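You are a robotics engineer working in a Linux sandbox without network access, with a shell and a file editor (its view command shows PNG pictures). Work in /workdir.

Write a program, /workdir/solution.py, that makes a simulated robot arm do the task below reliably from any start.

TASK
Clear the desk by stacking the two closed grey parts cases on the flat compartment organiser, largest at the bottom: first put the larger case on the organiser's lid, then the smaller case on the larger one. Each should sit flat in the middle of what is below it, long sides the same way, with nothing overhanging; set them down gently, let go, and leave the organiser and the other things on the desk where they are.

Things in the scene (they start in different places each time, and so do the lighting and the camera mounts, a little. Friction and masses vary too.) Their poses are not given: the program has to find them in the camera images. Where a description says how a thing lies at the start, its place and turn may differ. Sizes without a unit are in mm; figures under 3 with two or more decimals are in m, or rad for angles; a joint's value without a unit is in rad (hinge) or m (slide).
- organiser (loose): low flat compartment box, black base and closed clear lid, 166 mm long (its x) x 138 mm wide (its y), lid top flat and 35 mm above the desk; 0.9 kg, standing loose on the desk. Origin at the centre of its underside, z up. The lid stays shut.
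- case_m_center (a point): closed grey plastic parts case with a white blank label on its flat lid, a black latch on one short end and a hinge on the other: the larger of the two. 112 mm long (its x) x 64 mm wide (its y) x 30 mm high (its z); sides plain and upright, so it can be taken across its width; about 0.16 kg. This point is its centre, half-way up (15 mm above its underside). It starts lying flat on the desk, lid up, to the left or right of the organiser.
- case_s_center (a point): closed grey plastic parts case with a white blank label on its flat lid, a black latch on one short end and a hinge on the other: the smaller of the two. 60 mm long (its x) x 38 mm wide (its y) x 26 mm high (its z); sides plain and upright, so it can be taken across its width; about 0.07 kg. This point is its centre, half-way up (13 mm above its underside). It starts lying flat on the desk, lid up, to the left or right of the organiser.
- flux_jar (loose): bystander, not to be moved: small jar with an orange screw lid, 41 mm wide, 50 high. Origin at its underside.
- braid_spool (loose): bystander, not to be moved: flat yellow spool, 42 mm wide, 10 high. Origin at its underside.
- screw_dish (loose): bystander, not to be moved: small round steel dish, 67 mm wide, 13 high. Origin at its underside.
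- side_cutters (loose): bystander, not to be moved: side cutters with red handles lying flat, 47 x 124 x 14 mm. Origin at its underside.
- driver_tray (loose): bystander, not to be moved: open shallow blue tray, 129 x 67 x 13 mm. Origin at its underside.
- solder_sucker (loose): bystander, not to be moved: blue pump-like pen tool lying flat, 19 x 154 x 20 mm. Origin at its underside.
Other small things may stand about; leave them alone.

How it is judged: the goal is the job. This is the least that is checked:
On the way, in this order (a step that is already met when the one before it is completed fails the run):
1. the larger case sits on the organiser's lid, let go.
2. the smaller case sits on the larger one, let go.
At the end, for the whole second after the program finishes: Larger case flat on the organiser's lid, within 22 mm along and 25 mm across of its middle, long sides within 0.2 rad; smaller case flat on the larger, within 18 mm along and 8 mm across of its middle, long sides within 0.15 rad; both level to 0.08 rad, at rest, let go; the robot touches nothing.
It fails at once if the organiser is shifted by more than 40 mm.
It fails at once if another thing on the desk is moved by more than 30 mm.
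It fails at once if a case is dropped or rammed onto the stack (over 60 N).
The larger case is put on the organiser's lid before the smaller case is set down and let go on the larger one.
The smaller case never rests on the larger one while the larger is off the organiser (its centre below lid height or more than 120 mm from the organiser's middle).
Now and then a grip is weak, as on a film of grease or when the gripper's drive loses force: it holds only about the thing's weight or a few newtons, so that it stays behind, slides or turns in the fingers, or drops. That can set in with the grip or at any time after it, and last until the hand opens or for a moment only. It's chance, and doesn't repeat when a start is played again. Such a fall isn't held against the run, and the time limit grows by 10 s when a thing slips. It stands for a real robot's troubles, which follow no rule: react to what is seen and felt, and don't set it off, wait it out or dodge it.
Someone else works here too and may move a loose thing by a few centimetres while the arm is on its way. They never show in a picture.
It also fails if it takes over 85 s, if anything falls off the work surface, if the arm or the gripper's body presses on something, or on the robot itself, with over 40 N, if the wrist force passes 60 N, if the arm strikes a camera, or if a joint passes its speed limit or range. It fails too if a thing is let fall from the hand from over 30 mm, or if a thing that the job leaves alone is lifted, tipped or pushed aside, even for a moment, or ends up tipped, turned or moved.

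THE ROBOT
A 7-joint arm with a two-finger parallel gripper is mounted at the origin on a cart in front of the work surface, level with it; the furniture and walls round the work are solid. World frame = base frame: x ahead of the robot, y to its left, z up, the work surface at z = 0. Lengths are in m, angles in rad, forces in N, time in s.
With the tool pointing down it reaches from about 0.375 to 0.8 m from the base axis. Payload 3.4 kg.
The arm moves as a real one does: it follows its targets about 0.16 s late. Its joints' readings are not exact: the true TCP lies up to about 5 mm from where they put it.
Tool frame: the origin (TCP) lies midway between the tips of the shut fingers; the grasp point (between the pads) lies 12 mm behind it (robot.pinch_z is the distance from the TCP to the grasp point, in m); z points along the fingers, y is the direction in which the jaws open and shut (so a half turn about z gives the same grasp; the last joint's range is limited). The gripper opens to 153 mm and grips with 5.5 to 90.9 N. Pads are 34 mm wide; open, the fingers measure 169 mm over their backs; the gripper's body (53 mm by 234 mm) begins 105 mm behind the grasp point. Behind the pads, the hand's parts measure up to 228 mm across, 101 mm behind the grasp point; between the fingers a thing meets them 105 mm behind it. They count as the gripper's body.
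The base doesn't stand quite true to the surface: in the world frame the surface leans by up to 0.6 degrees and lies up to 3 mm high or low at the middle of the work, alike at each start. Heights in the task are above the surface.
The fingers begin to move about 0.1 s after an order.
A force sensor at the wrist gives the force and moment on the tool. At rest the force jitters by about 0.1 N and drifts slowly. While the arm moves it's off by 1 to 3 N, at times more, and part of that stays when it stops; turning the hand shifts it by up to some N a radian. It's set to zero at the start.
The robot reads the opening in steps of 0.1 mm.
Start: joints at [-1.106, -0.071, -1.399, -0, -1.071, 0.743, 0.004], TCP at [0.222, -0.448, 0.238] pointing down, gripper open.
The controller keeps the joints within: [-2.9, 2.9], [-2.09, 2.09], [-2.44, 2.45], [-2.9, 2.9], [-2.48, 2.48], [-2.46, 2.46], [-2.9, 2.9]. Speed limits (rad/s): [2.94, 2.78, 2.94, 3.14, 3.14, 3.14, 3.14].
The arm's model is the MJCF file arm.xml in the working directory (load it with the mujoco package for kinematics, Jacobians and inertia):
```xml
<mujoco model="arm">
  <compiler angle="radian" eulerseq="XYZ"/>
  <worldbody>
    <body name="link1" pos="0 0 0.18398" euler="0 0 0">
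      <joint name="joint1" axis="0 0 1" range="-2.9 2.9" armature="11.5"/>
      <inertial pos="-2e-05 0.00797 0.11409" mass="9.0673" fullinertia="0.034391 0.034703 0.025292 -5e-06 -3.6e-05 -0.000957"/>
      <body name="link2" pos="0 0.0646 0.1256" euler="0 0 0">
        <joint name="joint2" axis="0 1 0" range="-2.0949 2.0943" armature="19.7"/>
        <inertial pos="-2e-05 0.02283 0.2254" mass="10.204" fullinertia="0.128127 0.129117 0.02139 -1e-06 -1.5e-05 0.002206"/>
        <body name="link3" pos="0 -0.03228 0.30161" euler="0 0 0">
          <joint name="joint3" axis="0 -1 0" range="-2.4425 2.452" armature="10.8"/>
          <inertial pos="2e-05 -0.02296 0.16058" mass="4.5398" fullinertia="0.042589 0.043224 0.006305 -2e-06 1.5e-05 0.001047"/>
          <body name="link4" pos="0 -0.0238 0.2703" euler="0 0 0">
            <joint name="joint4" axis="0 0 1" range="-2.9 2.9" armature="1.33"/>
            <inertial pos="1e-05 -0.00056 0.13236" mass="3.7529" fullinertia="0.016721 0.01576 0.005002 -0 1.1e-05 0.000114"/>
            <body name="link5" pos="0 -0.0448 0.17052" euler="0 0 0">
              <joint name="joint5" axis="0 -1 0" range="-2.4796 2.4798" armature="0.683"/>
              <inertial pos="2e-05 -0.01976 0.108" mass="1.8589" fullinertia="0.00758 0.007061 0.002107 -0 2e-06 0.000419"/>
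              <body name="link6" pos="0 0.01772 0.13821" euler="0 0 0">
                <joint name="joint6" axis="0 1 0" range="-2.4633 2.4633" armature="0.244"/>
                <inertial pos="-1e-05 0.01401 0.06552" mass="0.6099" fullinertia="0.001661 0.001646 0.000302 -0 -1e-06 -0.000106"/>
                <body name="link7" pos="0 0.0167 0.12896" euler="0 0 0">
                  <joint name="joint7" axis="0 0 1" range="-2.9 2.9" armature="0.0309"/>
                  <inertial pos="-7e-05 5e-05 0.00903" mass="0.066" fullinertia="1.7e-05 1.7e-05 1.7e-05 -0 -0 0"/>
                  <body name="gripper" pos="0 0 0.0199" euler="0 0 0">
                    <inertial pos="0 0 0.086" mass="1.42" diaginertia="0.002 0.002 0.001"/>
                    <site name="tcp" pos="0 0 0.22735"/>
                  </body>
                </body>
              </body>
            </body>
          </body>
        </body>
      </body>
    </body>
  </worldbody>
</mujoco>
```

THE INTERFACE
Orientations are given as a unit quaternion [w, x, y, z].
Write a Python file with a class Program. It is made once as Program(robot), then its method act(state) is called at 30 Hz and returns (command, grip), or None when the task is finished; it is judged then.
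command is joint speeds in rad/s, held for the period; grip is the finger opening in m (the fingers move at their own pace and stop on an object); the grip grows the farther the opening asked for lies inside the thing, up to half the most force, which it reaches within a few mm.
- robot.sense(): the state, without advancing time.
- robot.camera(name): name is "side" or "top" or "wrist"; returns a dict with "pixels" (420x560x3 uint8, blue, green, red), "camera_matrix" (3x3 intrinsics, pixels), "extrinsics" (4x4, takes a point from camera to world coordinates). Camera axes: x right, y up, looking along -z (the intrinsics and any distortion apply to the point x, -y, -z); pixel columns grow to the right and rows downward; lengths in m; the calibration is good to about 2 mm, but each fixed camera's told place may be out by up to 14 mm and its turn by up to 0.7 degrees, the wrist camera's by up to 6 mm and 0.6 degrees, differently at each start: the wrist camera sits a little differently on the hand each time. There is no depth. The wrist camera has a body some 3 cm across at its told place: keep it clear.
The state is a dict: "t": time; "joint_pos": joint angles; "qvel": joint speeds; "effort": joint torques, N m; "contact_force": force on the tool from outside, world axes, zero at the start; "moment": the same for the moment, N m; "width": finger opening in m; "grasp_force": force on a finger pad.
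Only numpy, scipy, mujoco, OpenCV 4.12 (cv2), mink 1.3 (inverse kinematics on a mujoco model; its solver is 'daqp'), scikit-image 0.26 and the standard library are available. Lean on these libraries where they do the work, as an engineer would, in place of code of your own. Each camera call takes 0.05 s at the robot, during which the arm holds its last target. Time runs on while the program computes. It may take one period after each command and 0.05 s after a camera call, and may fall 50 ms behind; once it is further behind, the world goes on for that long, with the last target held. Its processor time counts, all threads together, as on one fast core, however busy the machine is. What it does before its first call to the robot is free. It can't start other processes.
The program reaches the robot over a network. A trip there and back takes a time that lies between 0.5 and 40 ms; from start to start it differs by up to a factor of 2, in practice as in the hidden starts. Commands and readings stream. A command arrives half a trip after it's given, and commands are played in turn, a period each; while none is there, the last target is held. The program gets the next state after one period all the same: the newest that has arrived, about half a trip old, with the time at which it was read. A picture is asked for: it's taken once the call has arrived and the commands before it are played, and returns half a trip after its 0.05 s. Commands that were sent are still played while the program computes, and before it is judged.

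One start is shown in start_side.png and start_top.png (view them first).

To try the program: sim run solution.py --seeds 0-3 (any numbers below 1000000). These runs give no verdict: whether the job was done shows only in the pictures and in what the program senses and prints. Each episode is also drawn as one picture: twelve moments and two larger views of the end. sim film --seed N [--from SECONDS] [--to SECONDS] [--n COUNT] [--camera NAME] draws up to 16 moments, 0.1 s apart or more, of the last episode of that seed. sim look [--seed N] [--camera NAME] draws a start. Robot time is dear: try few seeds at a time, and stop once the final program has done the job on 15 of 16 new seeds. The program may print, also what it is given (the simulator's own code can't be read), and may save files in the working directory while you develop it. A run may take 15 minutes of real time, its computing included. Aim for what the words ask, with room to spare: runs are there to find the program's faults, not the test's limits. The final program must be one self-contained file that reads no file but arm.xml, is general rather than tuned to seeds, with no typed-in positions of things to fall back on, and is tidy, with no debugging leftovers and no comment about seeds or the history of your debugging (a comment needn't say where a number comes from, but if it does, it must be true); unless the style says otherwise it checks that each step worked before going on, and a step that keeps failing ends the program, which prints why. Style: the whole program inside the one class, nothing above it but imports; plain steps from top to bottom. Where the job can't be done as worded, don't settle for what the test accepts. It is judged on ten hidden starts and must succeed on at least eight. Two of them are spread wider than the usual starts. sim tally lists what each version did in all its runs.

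```bash
cd /workdir; ls -la; sim --help; nproc
```

View /workdir/start_side.png

View /workdir/start_top.png

```text
total 736
drwxr-xr-x  3 agent agent   4096 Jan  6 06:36 .
drwxr-xr-x 23 root  root    4096 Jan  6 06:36 ..
-rw-r--r--  1 agent agent   2423 Jan  1  1970 arm.xml
drwxr-xr-x  2 agent agent   4096 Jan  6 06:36 pics
-rw-r--r--  1 agent agent 375005 Jan  1  1970 start_side.png
-rw-r--r--  1 agent agent 356730 Jan  1  1970 start_top.png
usage: sim [-h] {run,look,film,tally} ...

positional arguments:
  {run,look,film,tally}

options:
  -h, --help            show this help message and exit
4
```

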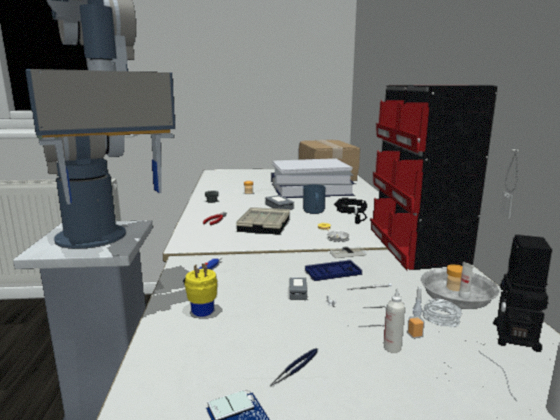

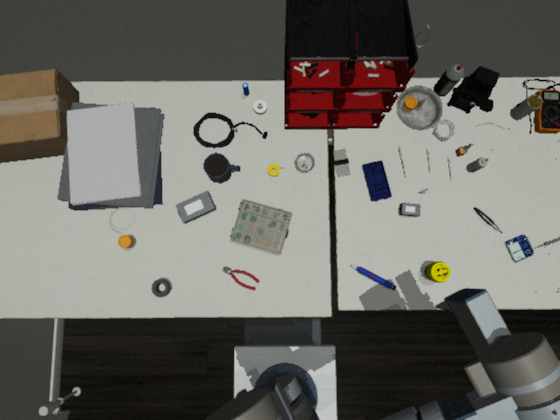

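```bash
cd /workdir; sim run --help; sim look --help; sim film --help; sim tally; for s in 1 2 3; do sim look --seed $s; done; ls pics
```

```text
usage: sim run [-h] [--seeds SEEDS] [--film] program

positional arguments:
  program

options:
  -h, --help     show this help message and exit
  --seeds SEEDS
  --film
usage: sim look [-h] [--seed SEED] [--camera CAMERA]

options:
  -h, --help       show this help message and exit
  --seed SEED
  --camera CAMERA
usage: sim film [-h] [--seed SEED] [--from START] [--to STOP] [--n N]
                [--camera CAMERA]

options:
  -h, --help       show this help message and exit
  --seed SEED
  --from START
  --to STOP
  --n N
  --camera CAMERA
no runs yet
picture: /workdir/pics/look_1.png
picture: /workdir/pics/look_2.png
picture: /workdir/pics/look_3.png
look_1.png
look_2.png
look_3.png
```

View /workdir/pics/look_1.png

```bash
cd /workdir; python -c "
import cv2
print(cv2.imread('pics/look_1.png').shape)"; for s in 1 2 3 4 5 6 7 8 9; do sim look --seed $s --camera top; done; sim look --seed 1 --camera wrist; ls pics
```

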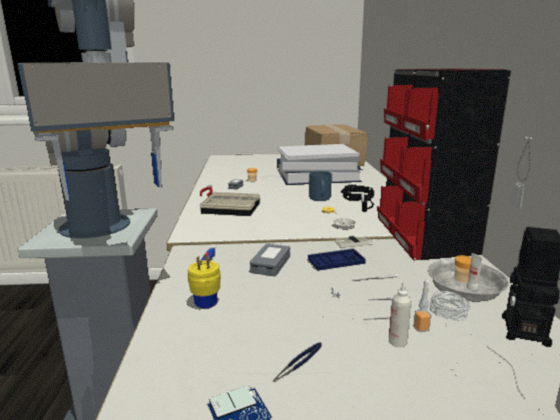

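```text
(420, 560, 3)
picture: /workdir/pics/look_4.png
picture: /workdir/pics/look_5.png
picture: /workdir/pics/look_6.png
picture: /workdir/pics/look_7.png
picture: /workdir/pics/look_8.png
picture: /workdir/pics/look_9.png
picture: /workdir/pics/look_10.png
picture: /workdir/pics/look_11.png
picture: /workdir/pics/look_12.png
picture: /workdir/pics/look_13.png
look_1.png
look_10.png
look_11.png
look_12.png
look_13.png
look_2.png
look_3.png
look_4.png
look_5.png
look_6.png
look_7.png
look_8.png
look_9.png
```

```bash
cd /workdir; python -c "
import cv2,numpy as np
ims=[cv2.imread(f'pics/look_{i}.png') for i in range(4,13)]
ims=[cv2.resize(i[60:340,100:480],None,fx=1.6,fy=1.6,interpolation=cv2.INTER_CUBIC) for i in ims]
cv2.imwrite('/tmp/m.png',np.vstack([np.hstack(ims[i*3:i*3+3]) for i in range(3)]))"
```

View /tmp/m.png

View /workdir/pics/look_13.png

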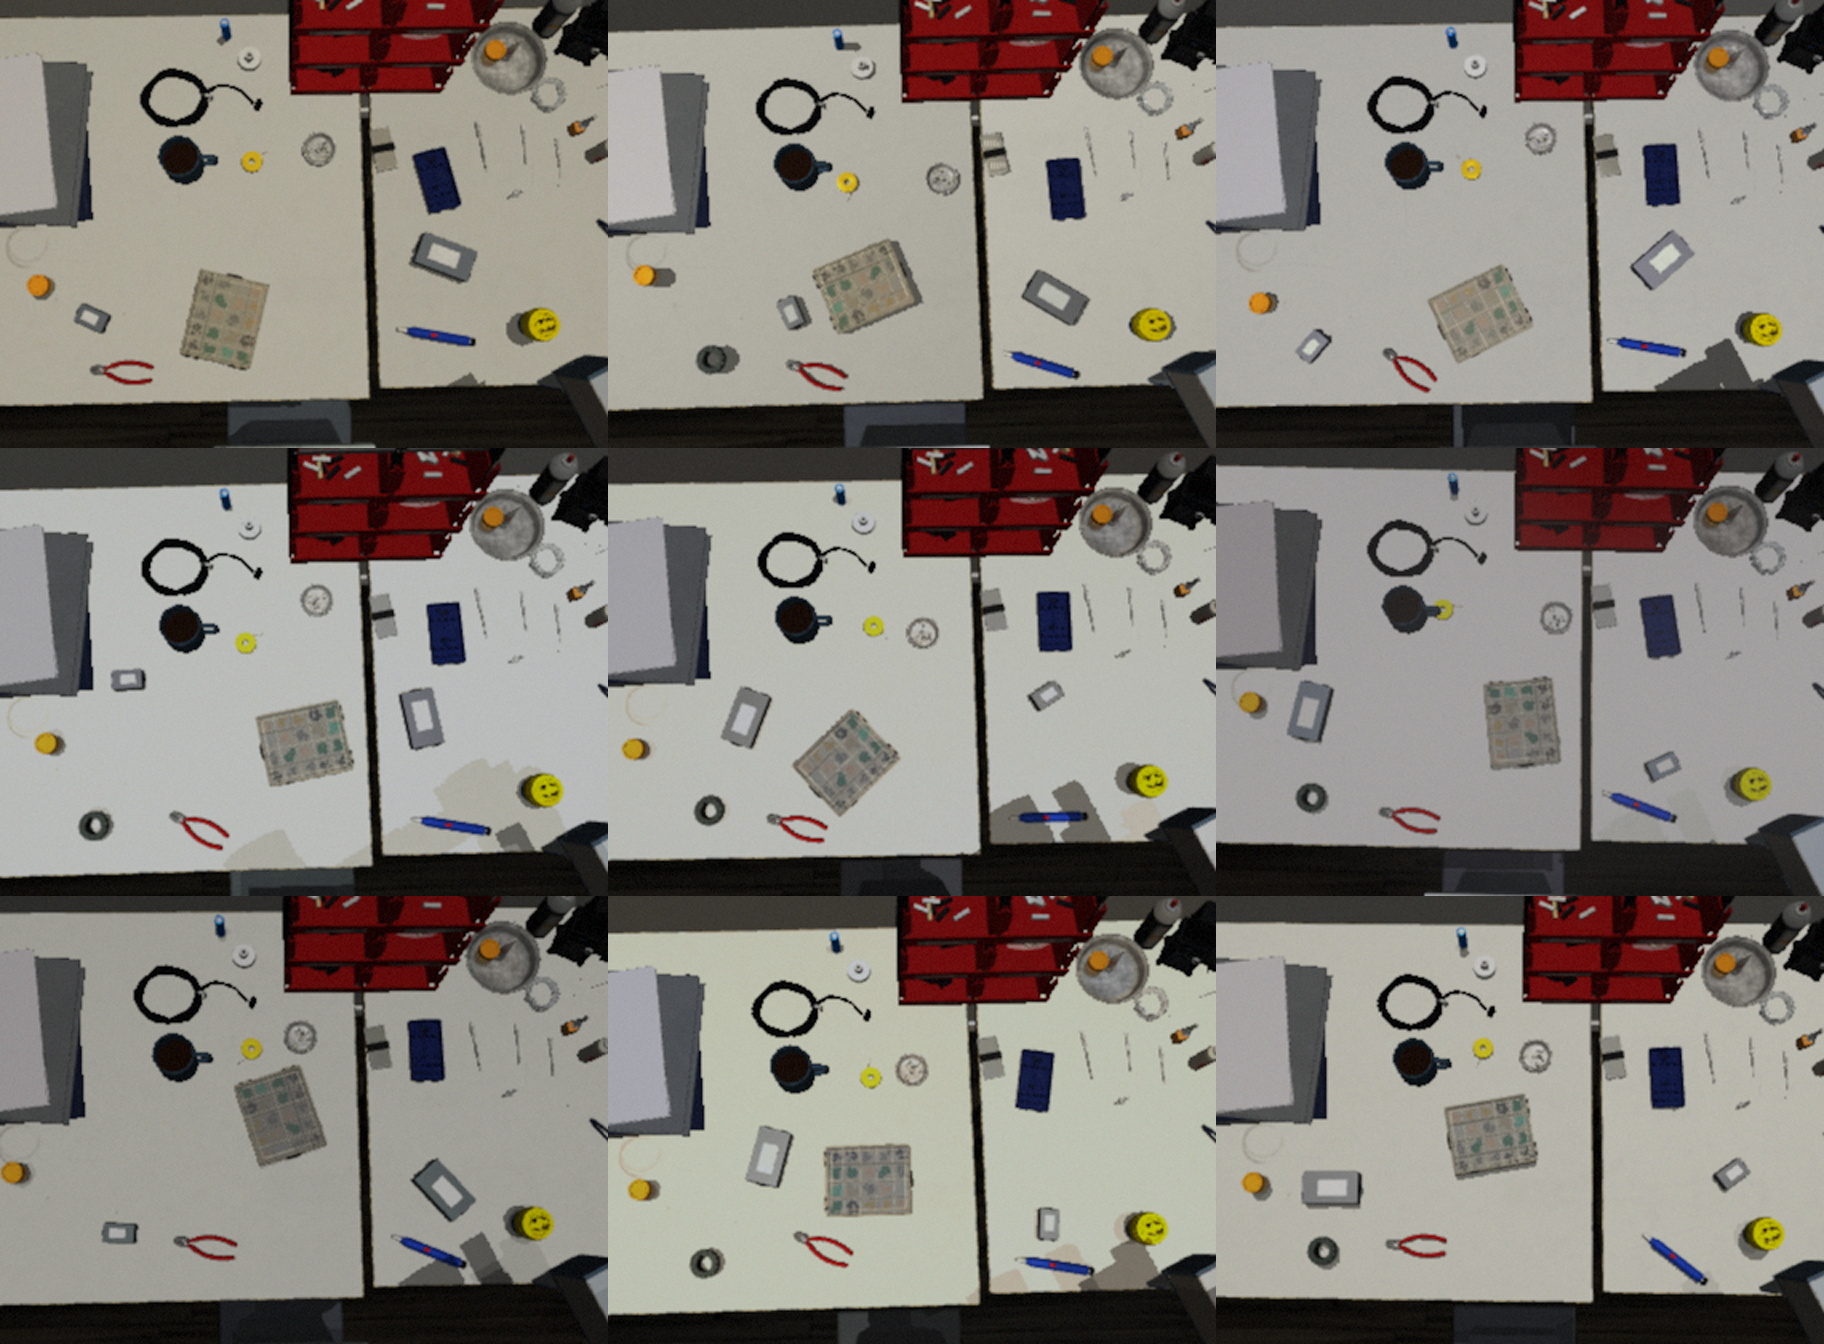

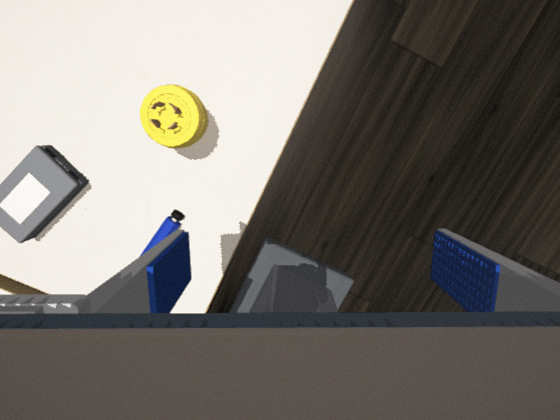

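```bash
cd /workdir; mkdir -p data dev; cat > dev/probe.py <<'E'
import numpy as np, pickle, time, mujoco, os
class Program:
    def __init__(s, robot):
        s.r=robot
    def act(s, st):
        np.set_printoptions(precision=4,suppress=True)
        print(st, s.r.pinch_z, [a for a in dir(s.r) if not a.startswith('_')])
        d={n:s.r.camera(n) for n in ['top','side','wrist']}
        for n in d: print(n,{k:v for k,v in d[n].items() if k!='pixels'})
        m=mujoco.MjModel.from_xml_path('arm.xml'); dd=mujoco.MjData(m); dd.qpos[:]=st['joint_pos']; mujoco.mj_forward(m,dd)
        T=np.eye(4);T[:3,:3]=dd.site_xmat[0].reshape(3,3);T[:3,3]=dd.site_xpos[0]
        print(T); print(np.linalg.inv(T)@d['wrist']['extrinsics'])
        d['st']=st
        pickle.dump(d,open(f'data/p{time.time_ns()}.pkl','wb'))
        return None
E
sim run dev/probe.py --seeds 1-2; ls data pics
```

```text
seed 1: ran (1.46 s)
  peaks (forces smoothed over 0.04 s; joint_speed as a share of its limit): {'wrist_N': 0.05, 'joint_speed': 0.0}
  printed:
    {'t': 0.0, 'joint_pos': array([-1.1063, -0.0705, -1.3986,  0.0001, -1.0712,  0.7428,  0.0037]), 'qvel': array([-0.0006, -0.    ,  0.0008,  0.0005,  0.0004,  0.0007,  0.0004]), 'effort': array([  0.1518, -37.4706,  43.2354,  -1.7312,   3.1668,   0.0828,
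             0.0158]), 'contact_force': array([0., 0., 0.]), 'moment': array([ 0.0029, -0.0066,  0.002 ]), 'grasp_force': 0.0, 'width': 0.15284999999999999} 0.0115 ['MotionError', 'camera', 'pinch_z', 'sense']
    top {'camera_matrix': array([[419.1758,   0.    , 276.9148],
           [  0.    , 419.1758, 213.0486],
           [  0.    ,   0.    ,   1.    ]]), 'extrinsics': array([[-0.0189,  0.9941, -0.1068,  0.3906],
           [-0.9998, -0.0182,  0.0079,  0.0412],
           [ 0.0059,  0.107 ,  0.9942,  1.342 ],
           [ 0.    ,  0.    ,  0.    ,  1.    ]])}
    side {'camera_matrix': array([[427.311 ,   0.    , 277.0608],
           [  0.    , 427.311 , 209.8697],
           [  0.    ,   0.    ,   1.    ]]), 'extrinsics': array([[ 0.9981,  0.0325, -0.0531,  0.4858],
           [-0.0608,  0.3274, -0.9429, -1.2308],
           [-0.0132,  0.9443,  0.3288,  0.4563],
           [ 0.    ,  0.    ,  0.    ,  1.    ]])}
    wrist {'camera_matrix': array([[340.6623,   0.    , 280.1905],
           [  0.    , 340.6623, 213.6868],
           [  0.    ,   0.    ,   1.    ]]), 'extrinsics': array([[-0.8964,  0.4332,  0.094 ,  0.2734],
           [-0.4433, -0.8759, -0.1907, -0.5   ],
           [-0.0002, -0.2126,  0.9771,  0.4451],
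           [ 0.    ,  0.    ,  0.    ,  1.    ]])}
    [[-0.4447  0.8957 -0.0002  0.2223]
     [ 0.8957  0.4447  0.0005 -0.4477]
     [ 0.0006  0.     -1.      0.2383]
     [ 0.      0.      0.      1.    ]]
    [[ 0.0016 -0.9773 -0.212  -0.0694]
     [-1.     -0.0015 -0.0005  0.0226]
     [ 0.0002  0.212  -0.9773 -0.2068]
     [ 0.      0.      0.      1.    ]]
seed 2: ran (1.46 s)
  peaks (forces smoothed over 0.04 s; joint_speed as a share of its limit): {'wrist_N': 0.05, 'joint_speed': 0.0}
  printed:
    {'t': 0.0, 'joint_pos': array([-1.1062, -0.0705, -1.3986,  0.0001, -1.0713,  0.7428,  0.0037]), 'qvel': array([ 0.0004,  0.0002,  0.0004, -0.0007,  0.0003,  0.0004,  0.0002]), 'effort': array([  0.1491, -37.4867,  43.2093,  -1.7522,   3.156 ,   0.0772,
            -0.0028]), 'contact_force': array([0., 0., 0.]), 'moment': array([ 0.0007,  0.0038, -0.0021]), 'grasp_force': 0.0, 'width': 0.15284999999999999} 0.0115 ['MotionError', 'camera', 'pinch_z', 'sense']
    top {'camera_matrix': array([[419.1758,   0.    , 276.9148],
           [  0.    , 419.1758, 213.0486],
           [  0.    ,   0.    ,   1.    ]]), 'extrinsics': array([[-0.0305,  0.9909, -0.1308,  0.3839],
           [-0.9995, -0.0305,  0.0018,  0.0301],
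           [-0.0022,  0.1308,  0.9914,  1.3799],
           [ 0.    ,  0.    ,  0.    ,  1.    ]])}
    side {'camera_matrix': array([[427.311 ,   0.    , 277.0608],
           [  0.    , 427.311 , 209.8697],
           [  0.    ,   0.    ,   1.    ]]), 'extrinsics': array([[ 0.9978,  0.0301, -0.0588,  0.4931],
           [-0.065 ,  0.2901, -0.9548, -1.2309],
           [-0.0117,  0.9565,  0.2914,  0.4528],
           [ 0.    ,  0.    ,  0.    ,  1.    ]])}
    wrist {'camera_matrix': array([[340.6623,   0.    , 280.1905],
           [  0.    , 340.6623, 213.6868],
           [  0.    ,   0.    ,   1.    ]]), 'extrinsics': array([[-0.8964,  0.4332,  0.094 ,  0.2734],
           [-0.4433, -0.8759, -0.1907, -0.5   ],
           [-0.0002, -0.2126,  0.9771,  0.4451],
           [ 0.    ,  0.    ,  0.    ,  1.    ]])}
    [[-0.4447  0.8957 -0.0002  0.2223]
     [ 0.8957  0.4447  0.0006 -0.4477]
     [ 0.0006  0.0001 -1.      0.2383]
     [ 0.      0.      0.      1.    ]]
    [[ 0.0016 -0.9773 -0.212  -0.0694]
     [-1.     -0.0015 -0.0005  0.0226]
     [ 0.0001  0.212  -0.9773 -0.2068]
     [ 0.      0.      0.      1.    ]]
2 run
data:
p1799217445946441322.pkl
p1799217446103210302.pkl

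pics:
look_1.png
look_10.png
look_11.png
look_12.png
look_13.png
look_2.png
look_3.png
look_4.png
look_5.png
look_6.png
look_7.png
look_8.png
look_9.png
```

```bash
cd /workdir; cat > dev/rect.py <<'E'
import pickle,glob,cv2,numpy as np
def rectify(c,z,x0,x1,y0,y1,res):
    K=c['camera_matrix'];T=np.linalg.inv(c['extrinsics']);P=K@np.diag([1,-1,-1])@T[:3]
    A=np.array([[0,-res,x1],[-res,0,y1],[0,0,z],[0,0,1]])
    return cv2.warpPerspective(c['pixels'],P@A,(int((y1-y0)/res),int((x1-x0)/res)),flags=cv2.INTER_CUBIC|cv2.WARP_INVERSE_MAP)
if __name__=='__main__':
    o=[]
    for f in sorted(glob.glob('data/p*.pkl')):
        d=pickle.load(open(f,'rb'));im=rectify(d['top'],0.0,0.25,0.95,-0.6,0.6,0.001)
        for x in np.arange(.3,.95,.1): cv2.putText(im,'%.1f'%x,(0,int((.95-x)*1000)),0,.5,(0,0,255));cv2.line(im,(0,int((.95-x)*1000)),(1200,int((.95-x)*1000)),(0,0,255))
        for y in np.arange(-.5,.55,.1): cv2.putText(im,'%.1f'%y,(int((.6-y)*1000),690),0,.5,(0,0,255))
        o.append(im)
    cv2.imwrite('/tmp/m.png',np.vstack(o))
E
python dev/rect.py
```

View /tmp/m.png

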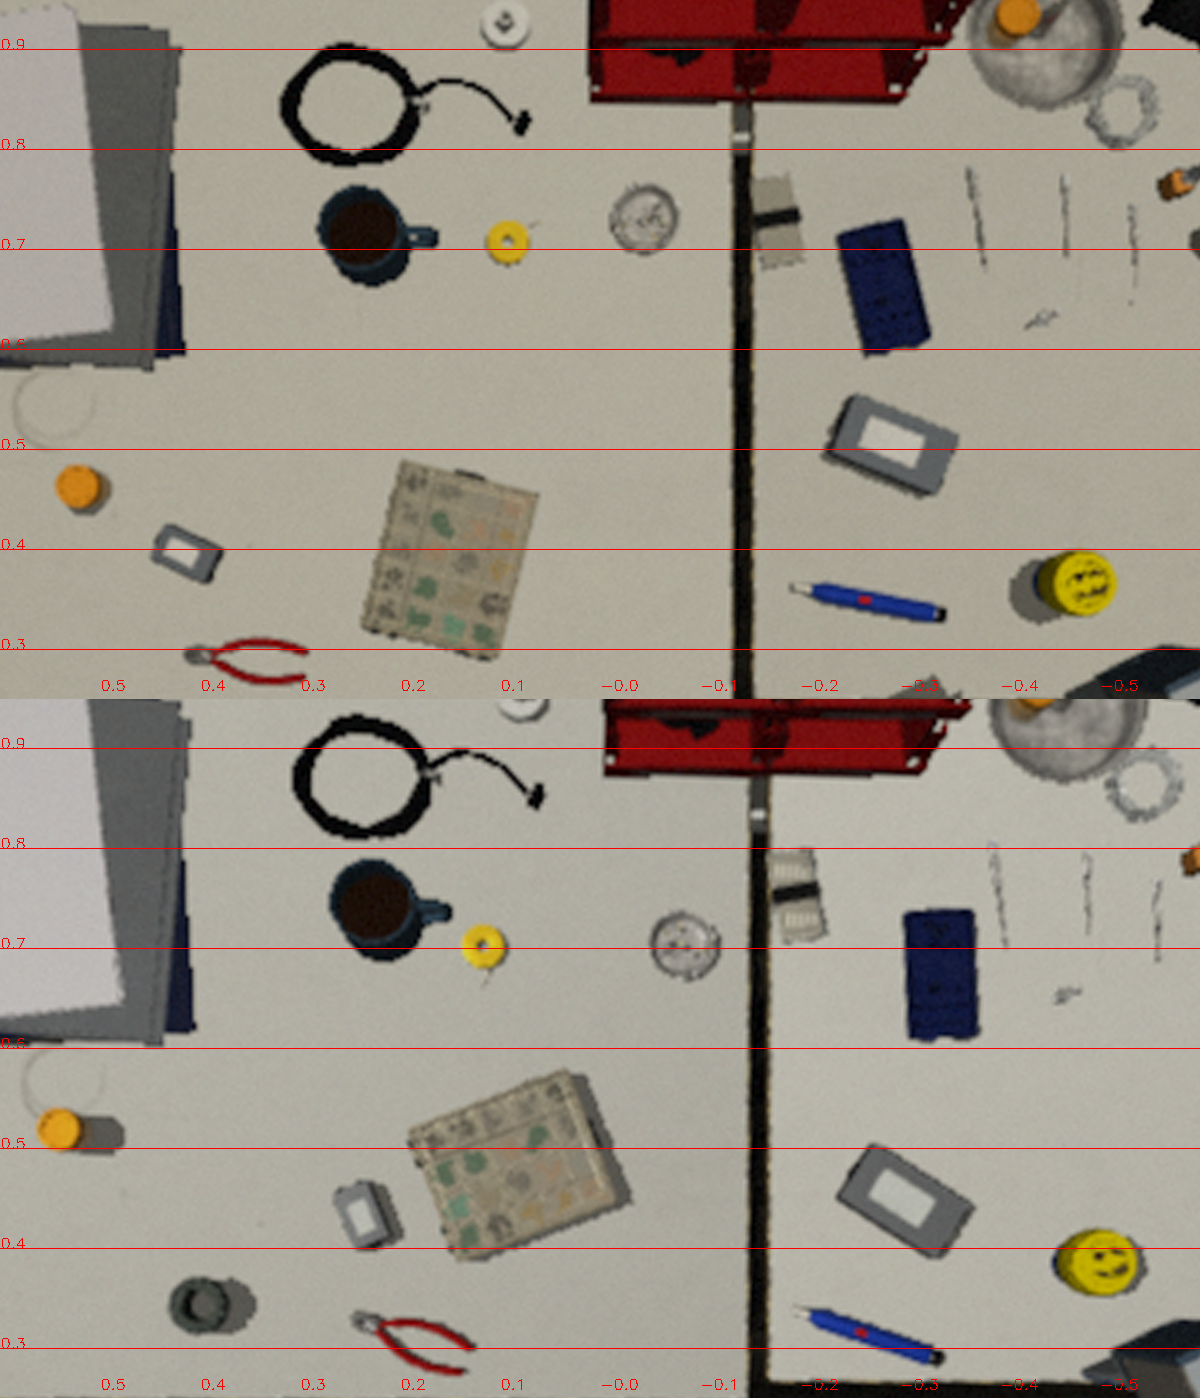

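```bash
cd /workdir; mkdir -p data/top; for s in $(seq 1 48); do p=$(sim look --seed $s --camera top | awk '{print $2}'); mv $p data/top/$s.png; done
cat > dev/topdet.py <<'E'
import pickle,glob,cv2,numpy as np,time,sys
sys.path.insert(0,'dev')
from rect import rectify
c=pickle.load(open(sorted(glob.glob('data/p*.pkl'))[0],'rb'))['top']
S={'org':(.166,.138,.035),'m':(.112,.064,.03),'s':(.06,.038,.026)}
res=.0025;X0,X1,Y0,Y1=.2,.85,-.6,.65
def box(n,a,L,W):
    v,u=np.mgrid[-n:n+1,-n:n+1]*res
    x,y=-v,-u
    p=x*np.cos(a)+y*np.sin(a);q=-x*np.sin(a)+y*np.cos(a)
    return (np.clip((L/2-abs(p))/res+.5,0,1)*np.clip((W/2-abs(q))/res+.5,0,1)).astype(np.float32)
def det(c,k):
    L,W,H=S[k]
    im=rectify(c,H,X0,X1,Y0,Y1,res).astype(np.float32)
    g=np.log(im.mean(2)+10)
    n=int((np.hypot(L,W)/2+.02)/res)
    if k=='org':
        lg=np.log(im+10)
        gm=np.hypot(cv2.Sobel(lg,-1,1,0),cv2.Sobel(lg,-1,0,1)).max(2)/8
        f=np.clip(gm/.02,0,1)
    sc=[];A=np.arange(0,np.pi,np.pi/30)
    for a in A:
        mean=lambda im,t:cv2.filter2D(im,-1,t/t.sum())
        if k=='org':
            s=mean(f,box(n,a,L,W))-mean(f,box(n,a,L+.035,W+.035)-box(n,a,L+.01,W+.01))
        else:
            lab=box(n,a,.54*L,.5*W);body=box(n,a,L,W);al=box(n,a,L+.012,W+.012)
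            t=al-(body-lab); w=al/al.sum()
            t=(t-(t*w).sum())*al; t=t-t.sum()*w
            cov=cv2.filter2D(g,-1,t)/al.sum()
            var=mean(g*g,al)-mean(g,al)**2
            s=cov/np.sqrt((var+.03**2)*(t*t).sum()/al.sum())
        sc.append(s)
    sc=np.array(sc);i,v,u=np.unravel_index(sc.argmax(),sc.shape)
    m=sc.max(0);b=m[v,u];cv2.circle(m,(int(u),int(v)),int(L/2/res),-1,-1)
    return (X1-v*res,Y1-u*res,A[i]),b,m.max()
out=[]
for s in range(1,49):
    c['pixels']=cv2.imread(f'data/top/{s}.png')
    t=time.time();r={k:det(c,k) for k in S}
    print(s,' | '.join('%s %.2f %.2f  %.2f/%.2f'%(k,v[0][0],v[0][1],v[1],v[2]) for k,v in r.items()),'%.2f'%(time.time()-t))
    im=rectify(c,.03,X0,X1,Y0,Y1,res)
    for k,((x,y,a),_,_) in r.items():
        L,W,_=S[k];p=np.array([[1,1],[1,-1],[-1,-1],[-1,1]])*[L/2,W/2]@np.array([[np.cos(a),np.sin(a)],[-np.sin(a),np.cos(a)]])+[x,y]
        cv2.polylines(im,[np.int32(np.c_[(Y1-p[:,1])/res,(X1-p[:,0])/res]*16)],True,(0,0,255),1,cv2.LINE_AA,4)
    out.append(im[40:240,50:420])
cv2.imwrite('/tmp/m.png',np.vstack([np.hstack(out[i*6:i*6+6]) for i in range(8)]))
E
python dev/topdet.py; sim tally
```

View /tmp/m.png

```text
1 org 0.39 0.15  0.49/0.36 | m 0.50 -0.28  0.56/0.46 | s 0.39 0.41  0.59/0.47 1.81
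2 org 0.45 0.10  0.45/0.39 | m 0.42 -0.28  0.73/0.47 | s 0.42 0.01  0.51/0.48 1.67
3 org 0.40 0.07  0.57/0.37 | m 0.50 -0.30  0.62/0.48 | s 0.76 -0.05  0.54/0.51 1.75
4 org 0.43 -0.01  0.57/0.46 | m 0.48 -0.24  0.58/0.46 | s 0.56 0.34  0.57/0.53 1.76
5 org 0.40 0.12  0.62/0.41 | m 0.49 0.32  0.62/0.46 | s 0.52 -0.27  0.53/0.52 1.60
6 org 0.47 -0.01  0.52/0.37 | m 0.50 0.40  0.57/0.47 | s 0.38 -0.28  0.59/0.53 1.59
7 org 0.58 0.04  0.46/0.36 | m 0.43 -0.28  0.57/0.48 | s 0.36 0.36  0.59/0.52 1.65
8 org 0.46 0.08  0.59/0.41 | m 0.50 0.27  0.49/0.46 | s 0.68 0.00  0.51/0.50 1.59
9 org 0.54 0.05  0.50/0.40 | m 0.44 0.36  0.53/0.47 | s 0.71 -0.04  0.52/0.50 1.61
10 org 0.45 0.07  0.55/0.39 | m 0.46 -0.26  0.58/0.49 | s 0.45 0.35  0.68/0.53 1.57
11 org 0.85 -0.27  0.43/0.43 | m 0.31 0.28  0.60/0.51 | s 0.39 -0.22  0.64/0.49 1.59
12 org 0.54 0.10  0.59/0.40 | m 0.46 -0.40  0.51/0.47 | s 0.43 0.36  0.67/0.49 1.53
13 org 0.60 0.04  0.44/0.35 | m 0.45 -0.24  0.64/0.47 | s 0.55 0.24  0.57/0.55 1.61
14 org 0.56 -0.02  0.51/0.41 | m 0.52 0.28  0.81/0.47 | s 0.29 0.39  0.55/0.51 1.56
15 org 0.57 0.02  0.52/0.40 | m 0.45 0.18  0.73/0.47 | s 0.74 -0.06  0.53/0.51 1.62
16 org 0.41 -0.01  0.59/0.40 | m 0.46 -0.31  0.56/0.49 | s 0.50 0.35  0.58/0.54 1.60
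17 org 0.50 0.05  0.42/0.31 | m 0.37 0.28  0.75/0.51 | s 0.85 -0.45  0.53/0.53 1.68
18 org 0.52 -0.02  0.54/0.38 | m 0.58 0.25  0.67/0.50 | s 0.71 -0.04  0.54/0.53 1.57
19 org 0.52 0.04  0.58/0.36 | m 0.34 0.35  0.76/0.47 | s 0.68 -0.07  0.56/0.50 1.55
20 org 0.67 -0.30  0.34/0.33 | m 0.58 0.26  0.70/0.49 | s 0.46 -0.40  0.51/0.49 1.54
21 org 0.42 0.07  0.50/0.43 | m 0.51 0.35  0.79/0.47 | s 0.41 -0.24  0.59/0.53 1.53
22 org 0.55 0.08  0.50/0.46 | m 0.40 0.40  0.65/0.46 | s 0.42 -0.27  0.65/0.52 1.56
23 org 0.85 -0.43  0.34/0.33 | m 0.57 -0.23  0.64/0.47 | s 0.75 -0.26  0.50/0.49 1.47
24 org 0.54 0.02  0.47/0.38 | m 0.52 -0.37  0.58/0.44 | s 0.85 -0.05  0.54/0.52 1.52
25 org 0.68 -0.31  0.38/0.38 | m 0.50 -0.36  0.68/0.47 | s 0.67 -0.02  0.51/0.47 1.55
26 org 0.41 0.06  0.53/0.36 | m 0.47 0.40  0.70/0.46 | s 0.47 -0.31  0.57/0.51 1.43
27 org 0.54 0.11  0.52/0.36 | m 0.85 -0.10  0.48/0.47 | s 0.46 0.37  0.59/0.53 1.41
28 org 0.61 0.19  0.41/0.38 | m 0.56 -0.37  0.66/0.52 | s 0.52 0.36  0.56/0.51 1.42
29 org 0.53 0.13  0.58/0.44 | m 0.43 -0.25  0.74/0.46 | s 0.41 0.24  0.71/0.53 1.41
30 org 0.40 0.13  0.43/0.38 | m 0.49 0.27  0.63/0.49 | s 0.44 0.47  0.59/0.49 1.42
31 org 0.46 -0.01  0.49/0.39 | m 0.60 -0.41  0.47/0.45 | s 0.20 0.09  0.54/0.53 1.46
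32 org 0.41 0.15  0.57/0.39 | m 0.60 0.31  0.73/0.44 | s 0.45 -0.29  0.53/0.49 1.42
33 org 0.39 0.05  0.48/0.48 | m 0.42 -0.29  0.69/0.48 | s 0.49 0.42  0.65/0.53 1.38
34 org 0.41 0.08  0.47/0.36 | m 0.50 0.27  0.68/0.48 | s 0.32 0.39  0.50/0.50 1.37
35 org 0.53 0.01  0.50/0.39 | m 0.44 0.20  0.70/0.43 | s 0.58 -0.33  0.59/0.49 1.38
36 org 0.43 0.00  0.52/0.41 | m 0.43 -0.42  0.49/0.47 | s 0.54 0.27  0.56/0.51 1.39
37 org 0.58 0.03  0.53/0.40 | m 0.30 -0.38  0.69/0.48 | s 0.50 0.21  0.62/0.55 1.41
38 org 0.39 0.05  0.45/0.39 | m 0.58 0.19  0.67/0.48 | s 0.56 0.14  0.55/0.53 1.41
39 org 0.44 0.05  0.57/0.40 | m 0.42 0.44  0.69/0.46 | s 0.60 -0.30  0.63/0.53 1.43
40 org 0.50 0.04  0.49/0.42 | m 0.47 0.30  0.53/0.50 | s 0.36 -0.30  0.58/0.51 1.41
41 org 0.43 0.14  0.52/0.42 | m 0.59 0.28  0.54/0.48 | s 0.51 -0.24  0.59/0.51 1.40
42 org 0.55 0.07  0.43/0.41 | m 0.46 -0.32  0.68/0.48 | s 0.43 0.28  0.53/0.51 1.45
43 org 0.48 -0.01  0.56/0.40 | m 0.56 -0.36  0.49/0.47 | s 0.45 0.29  0.65/0.51 1.46
44 org 0.47 -0.01  0.41/0.35 | m 0.51 -0.25  0.62/0.50 | s 0.48 0.31  0.59/0.47 1.47
45 org 0.51 0.07  0.42/0.39 | m 0.40 0.24  0.56/0.48 | s 0.40 -0.30  0.57/0.49 1.45
46 org 0.54 -0.02  0.45/0.38 | m 0.48 -0.30  0.48/0.44 | s 0.52 0.39  0.57/0.54 1.46
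47 org 0.40 0.13  0.44/0.36 | m 0.25 -0.60  0.50/0.49 | s 0.85 -0.14  0.56/0.54 1.44
48 org 0.55 0.04  0.49/0.44 | m 0.67 -0.29  0.48/0.45 | s 0.68 -0.08  0.55/0.52 1.47
version 1, dev/probe.py: 2 runs, on seeds 1-2; peak wrist force 0 N, highest fall 0 mm, largest shift of a thing to be left alone 0 mm
The program as it stands hasn't run.
```

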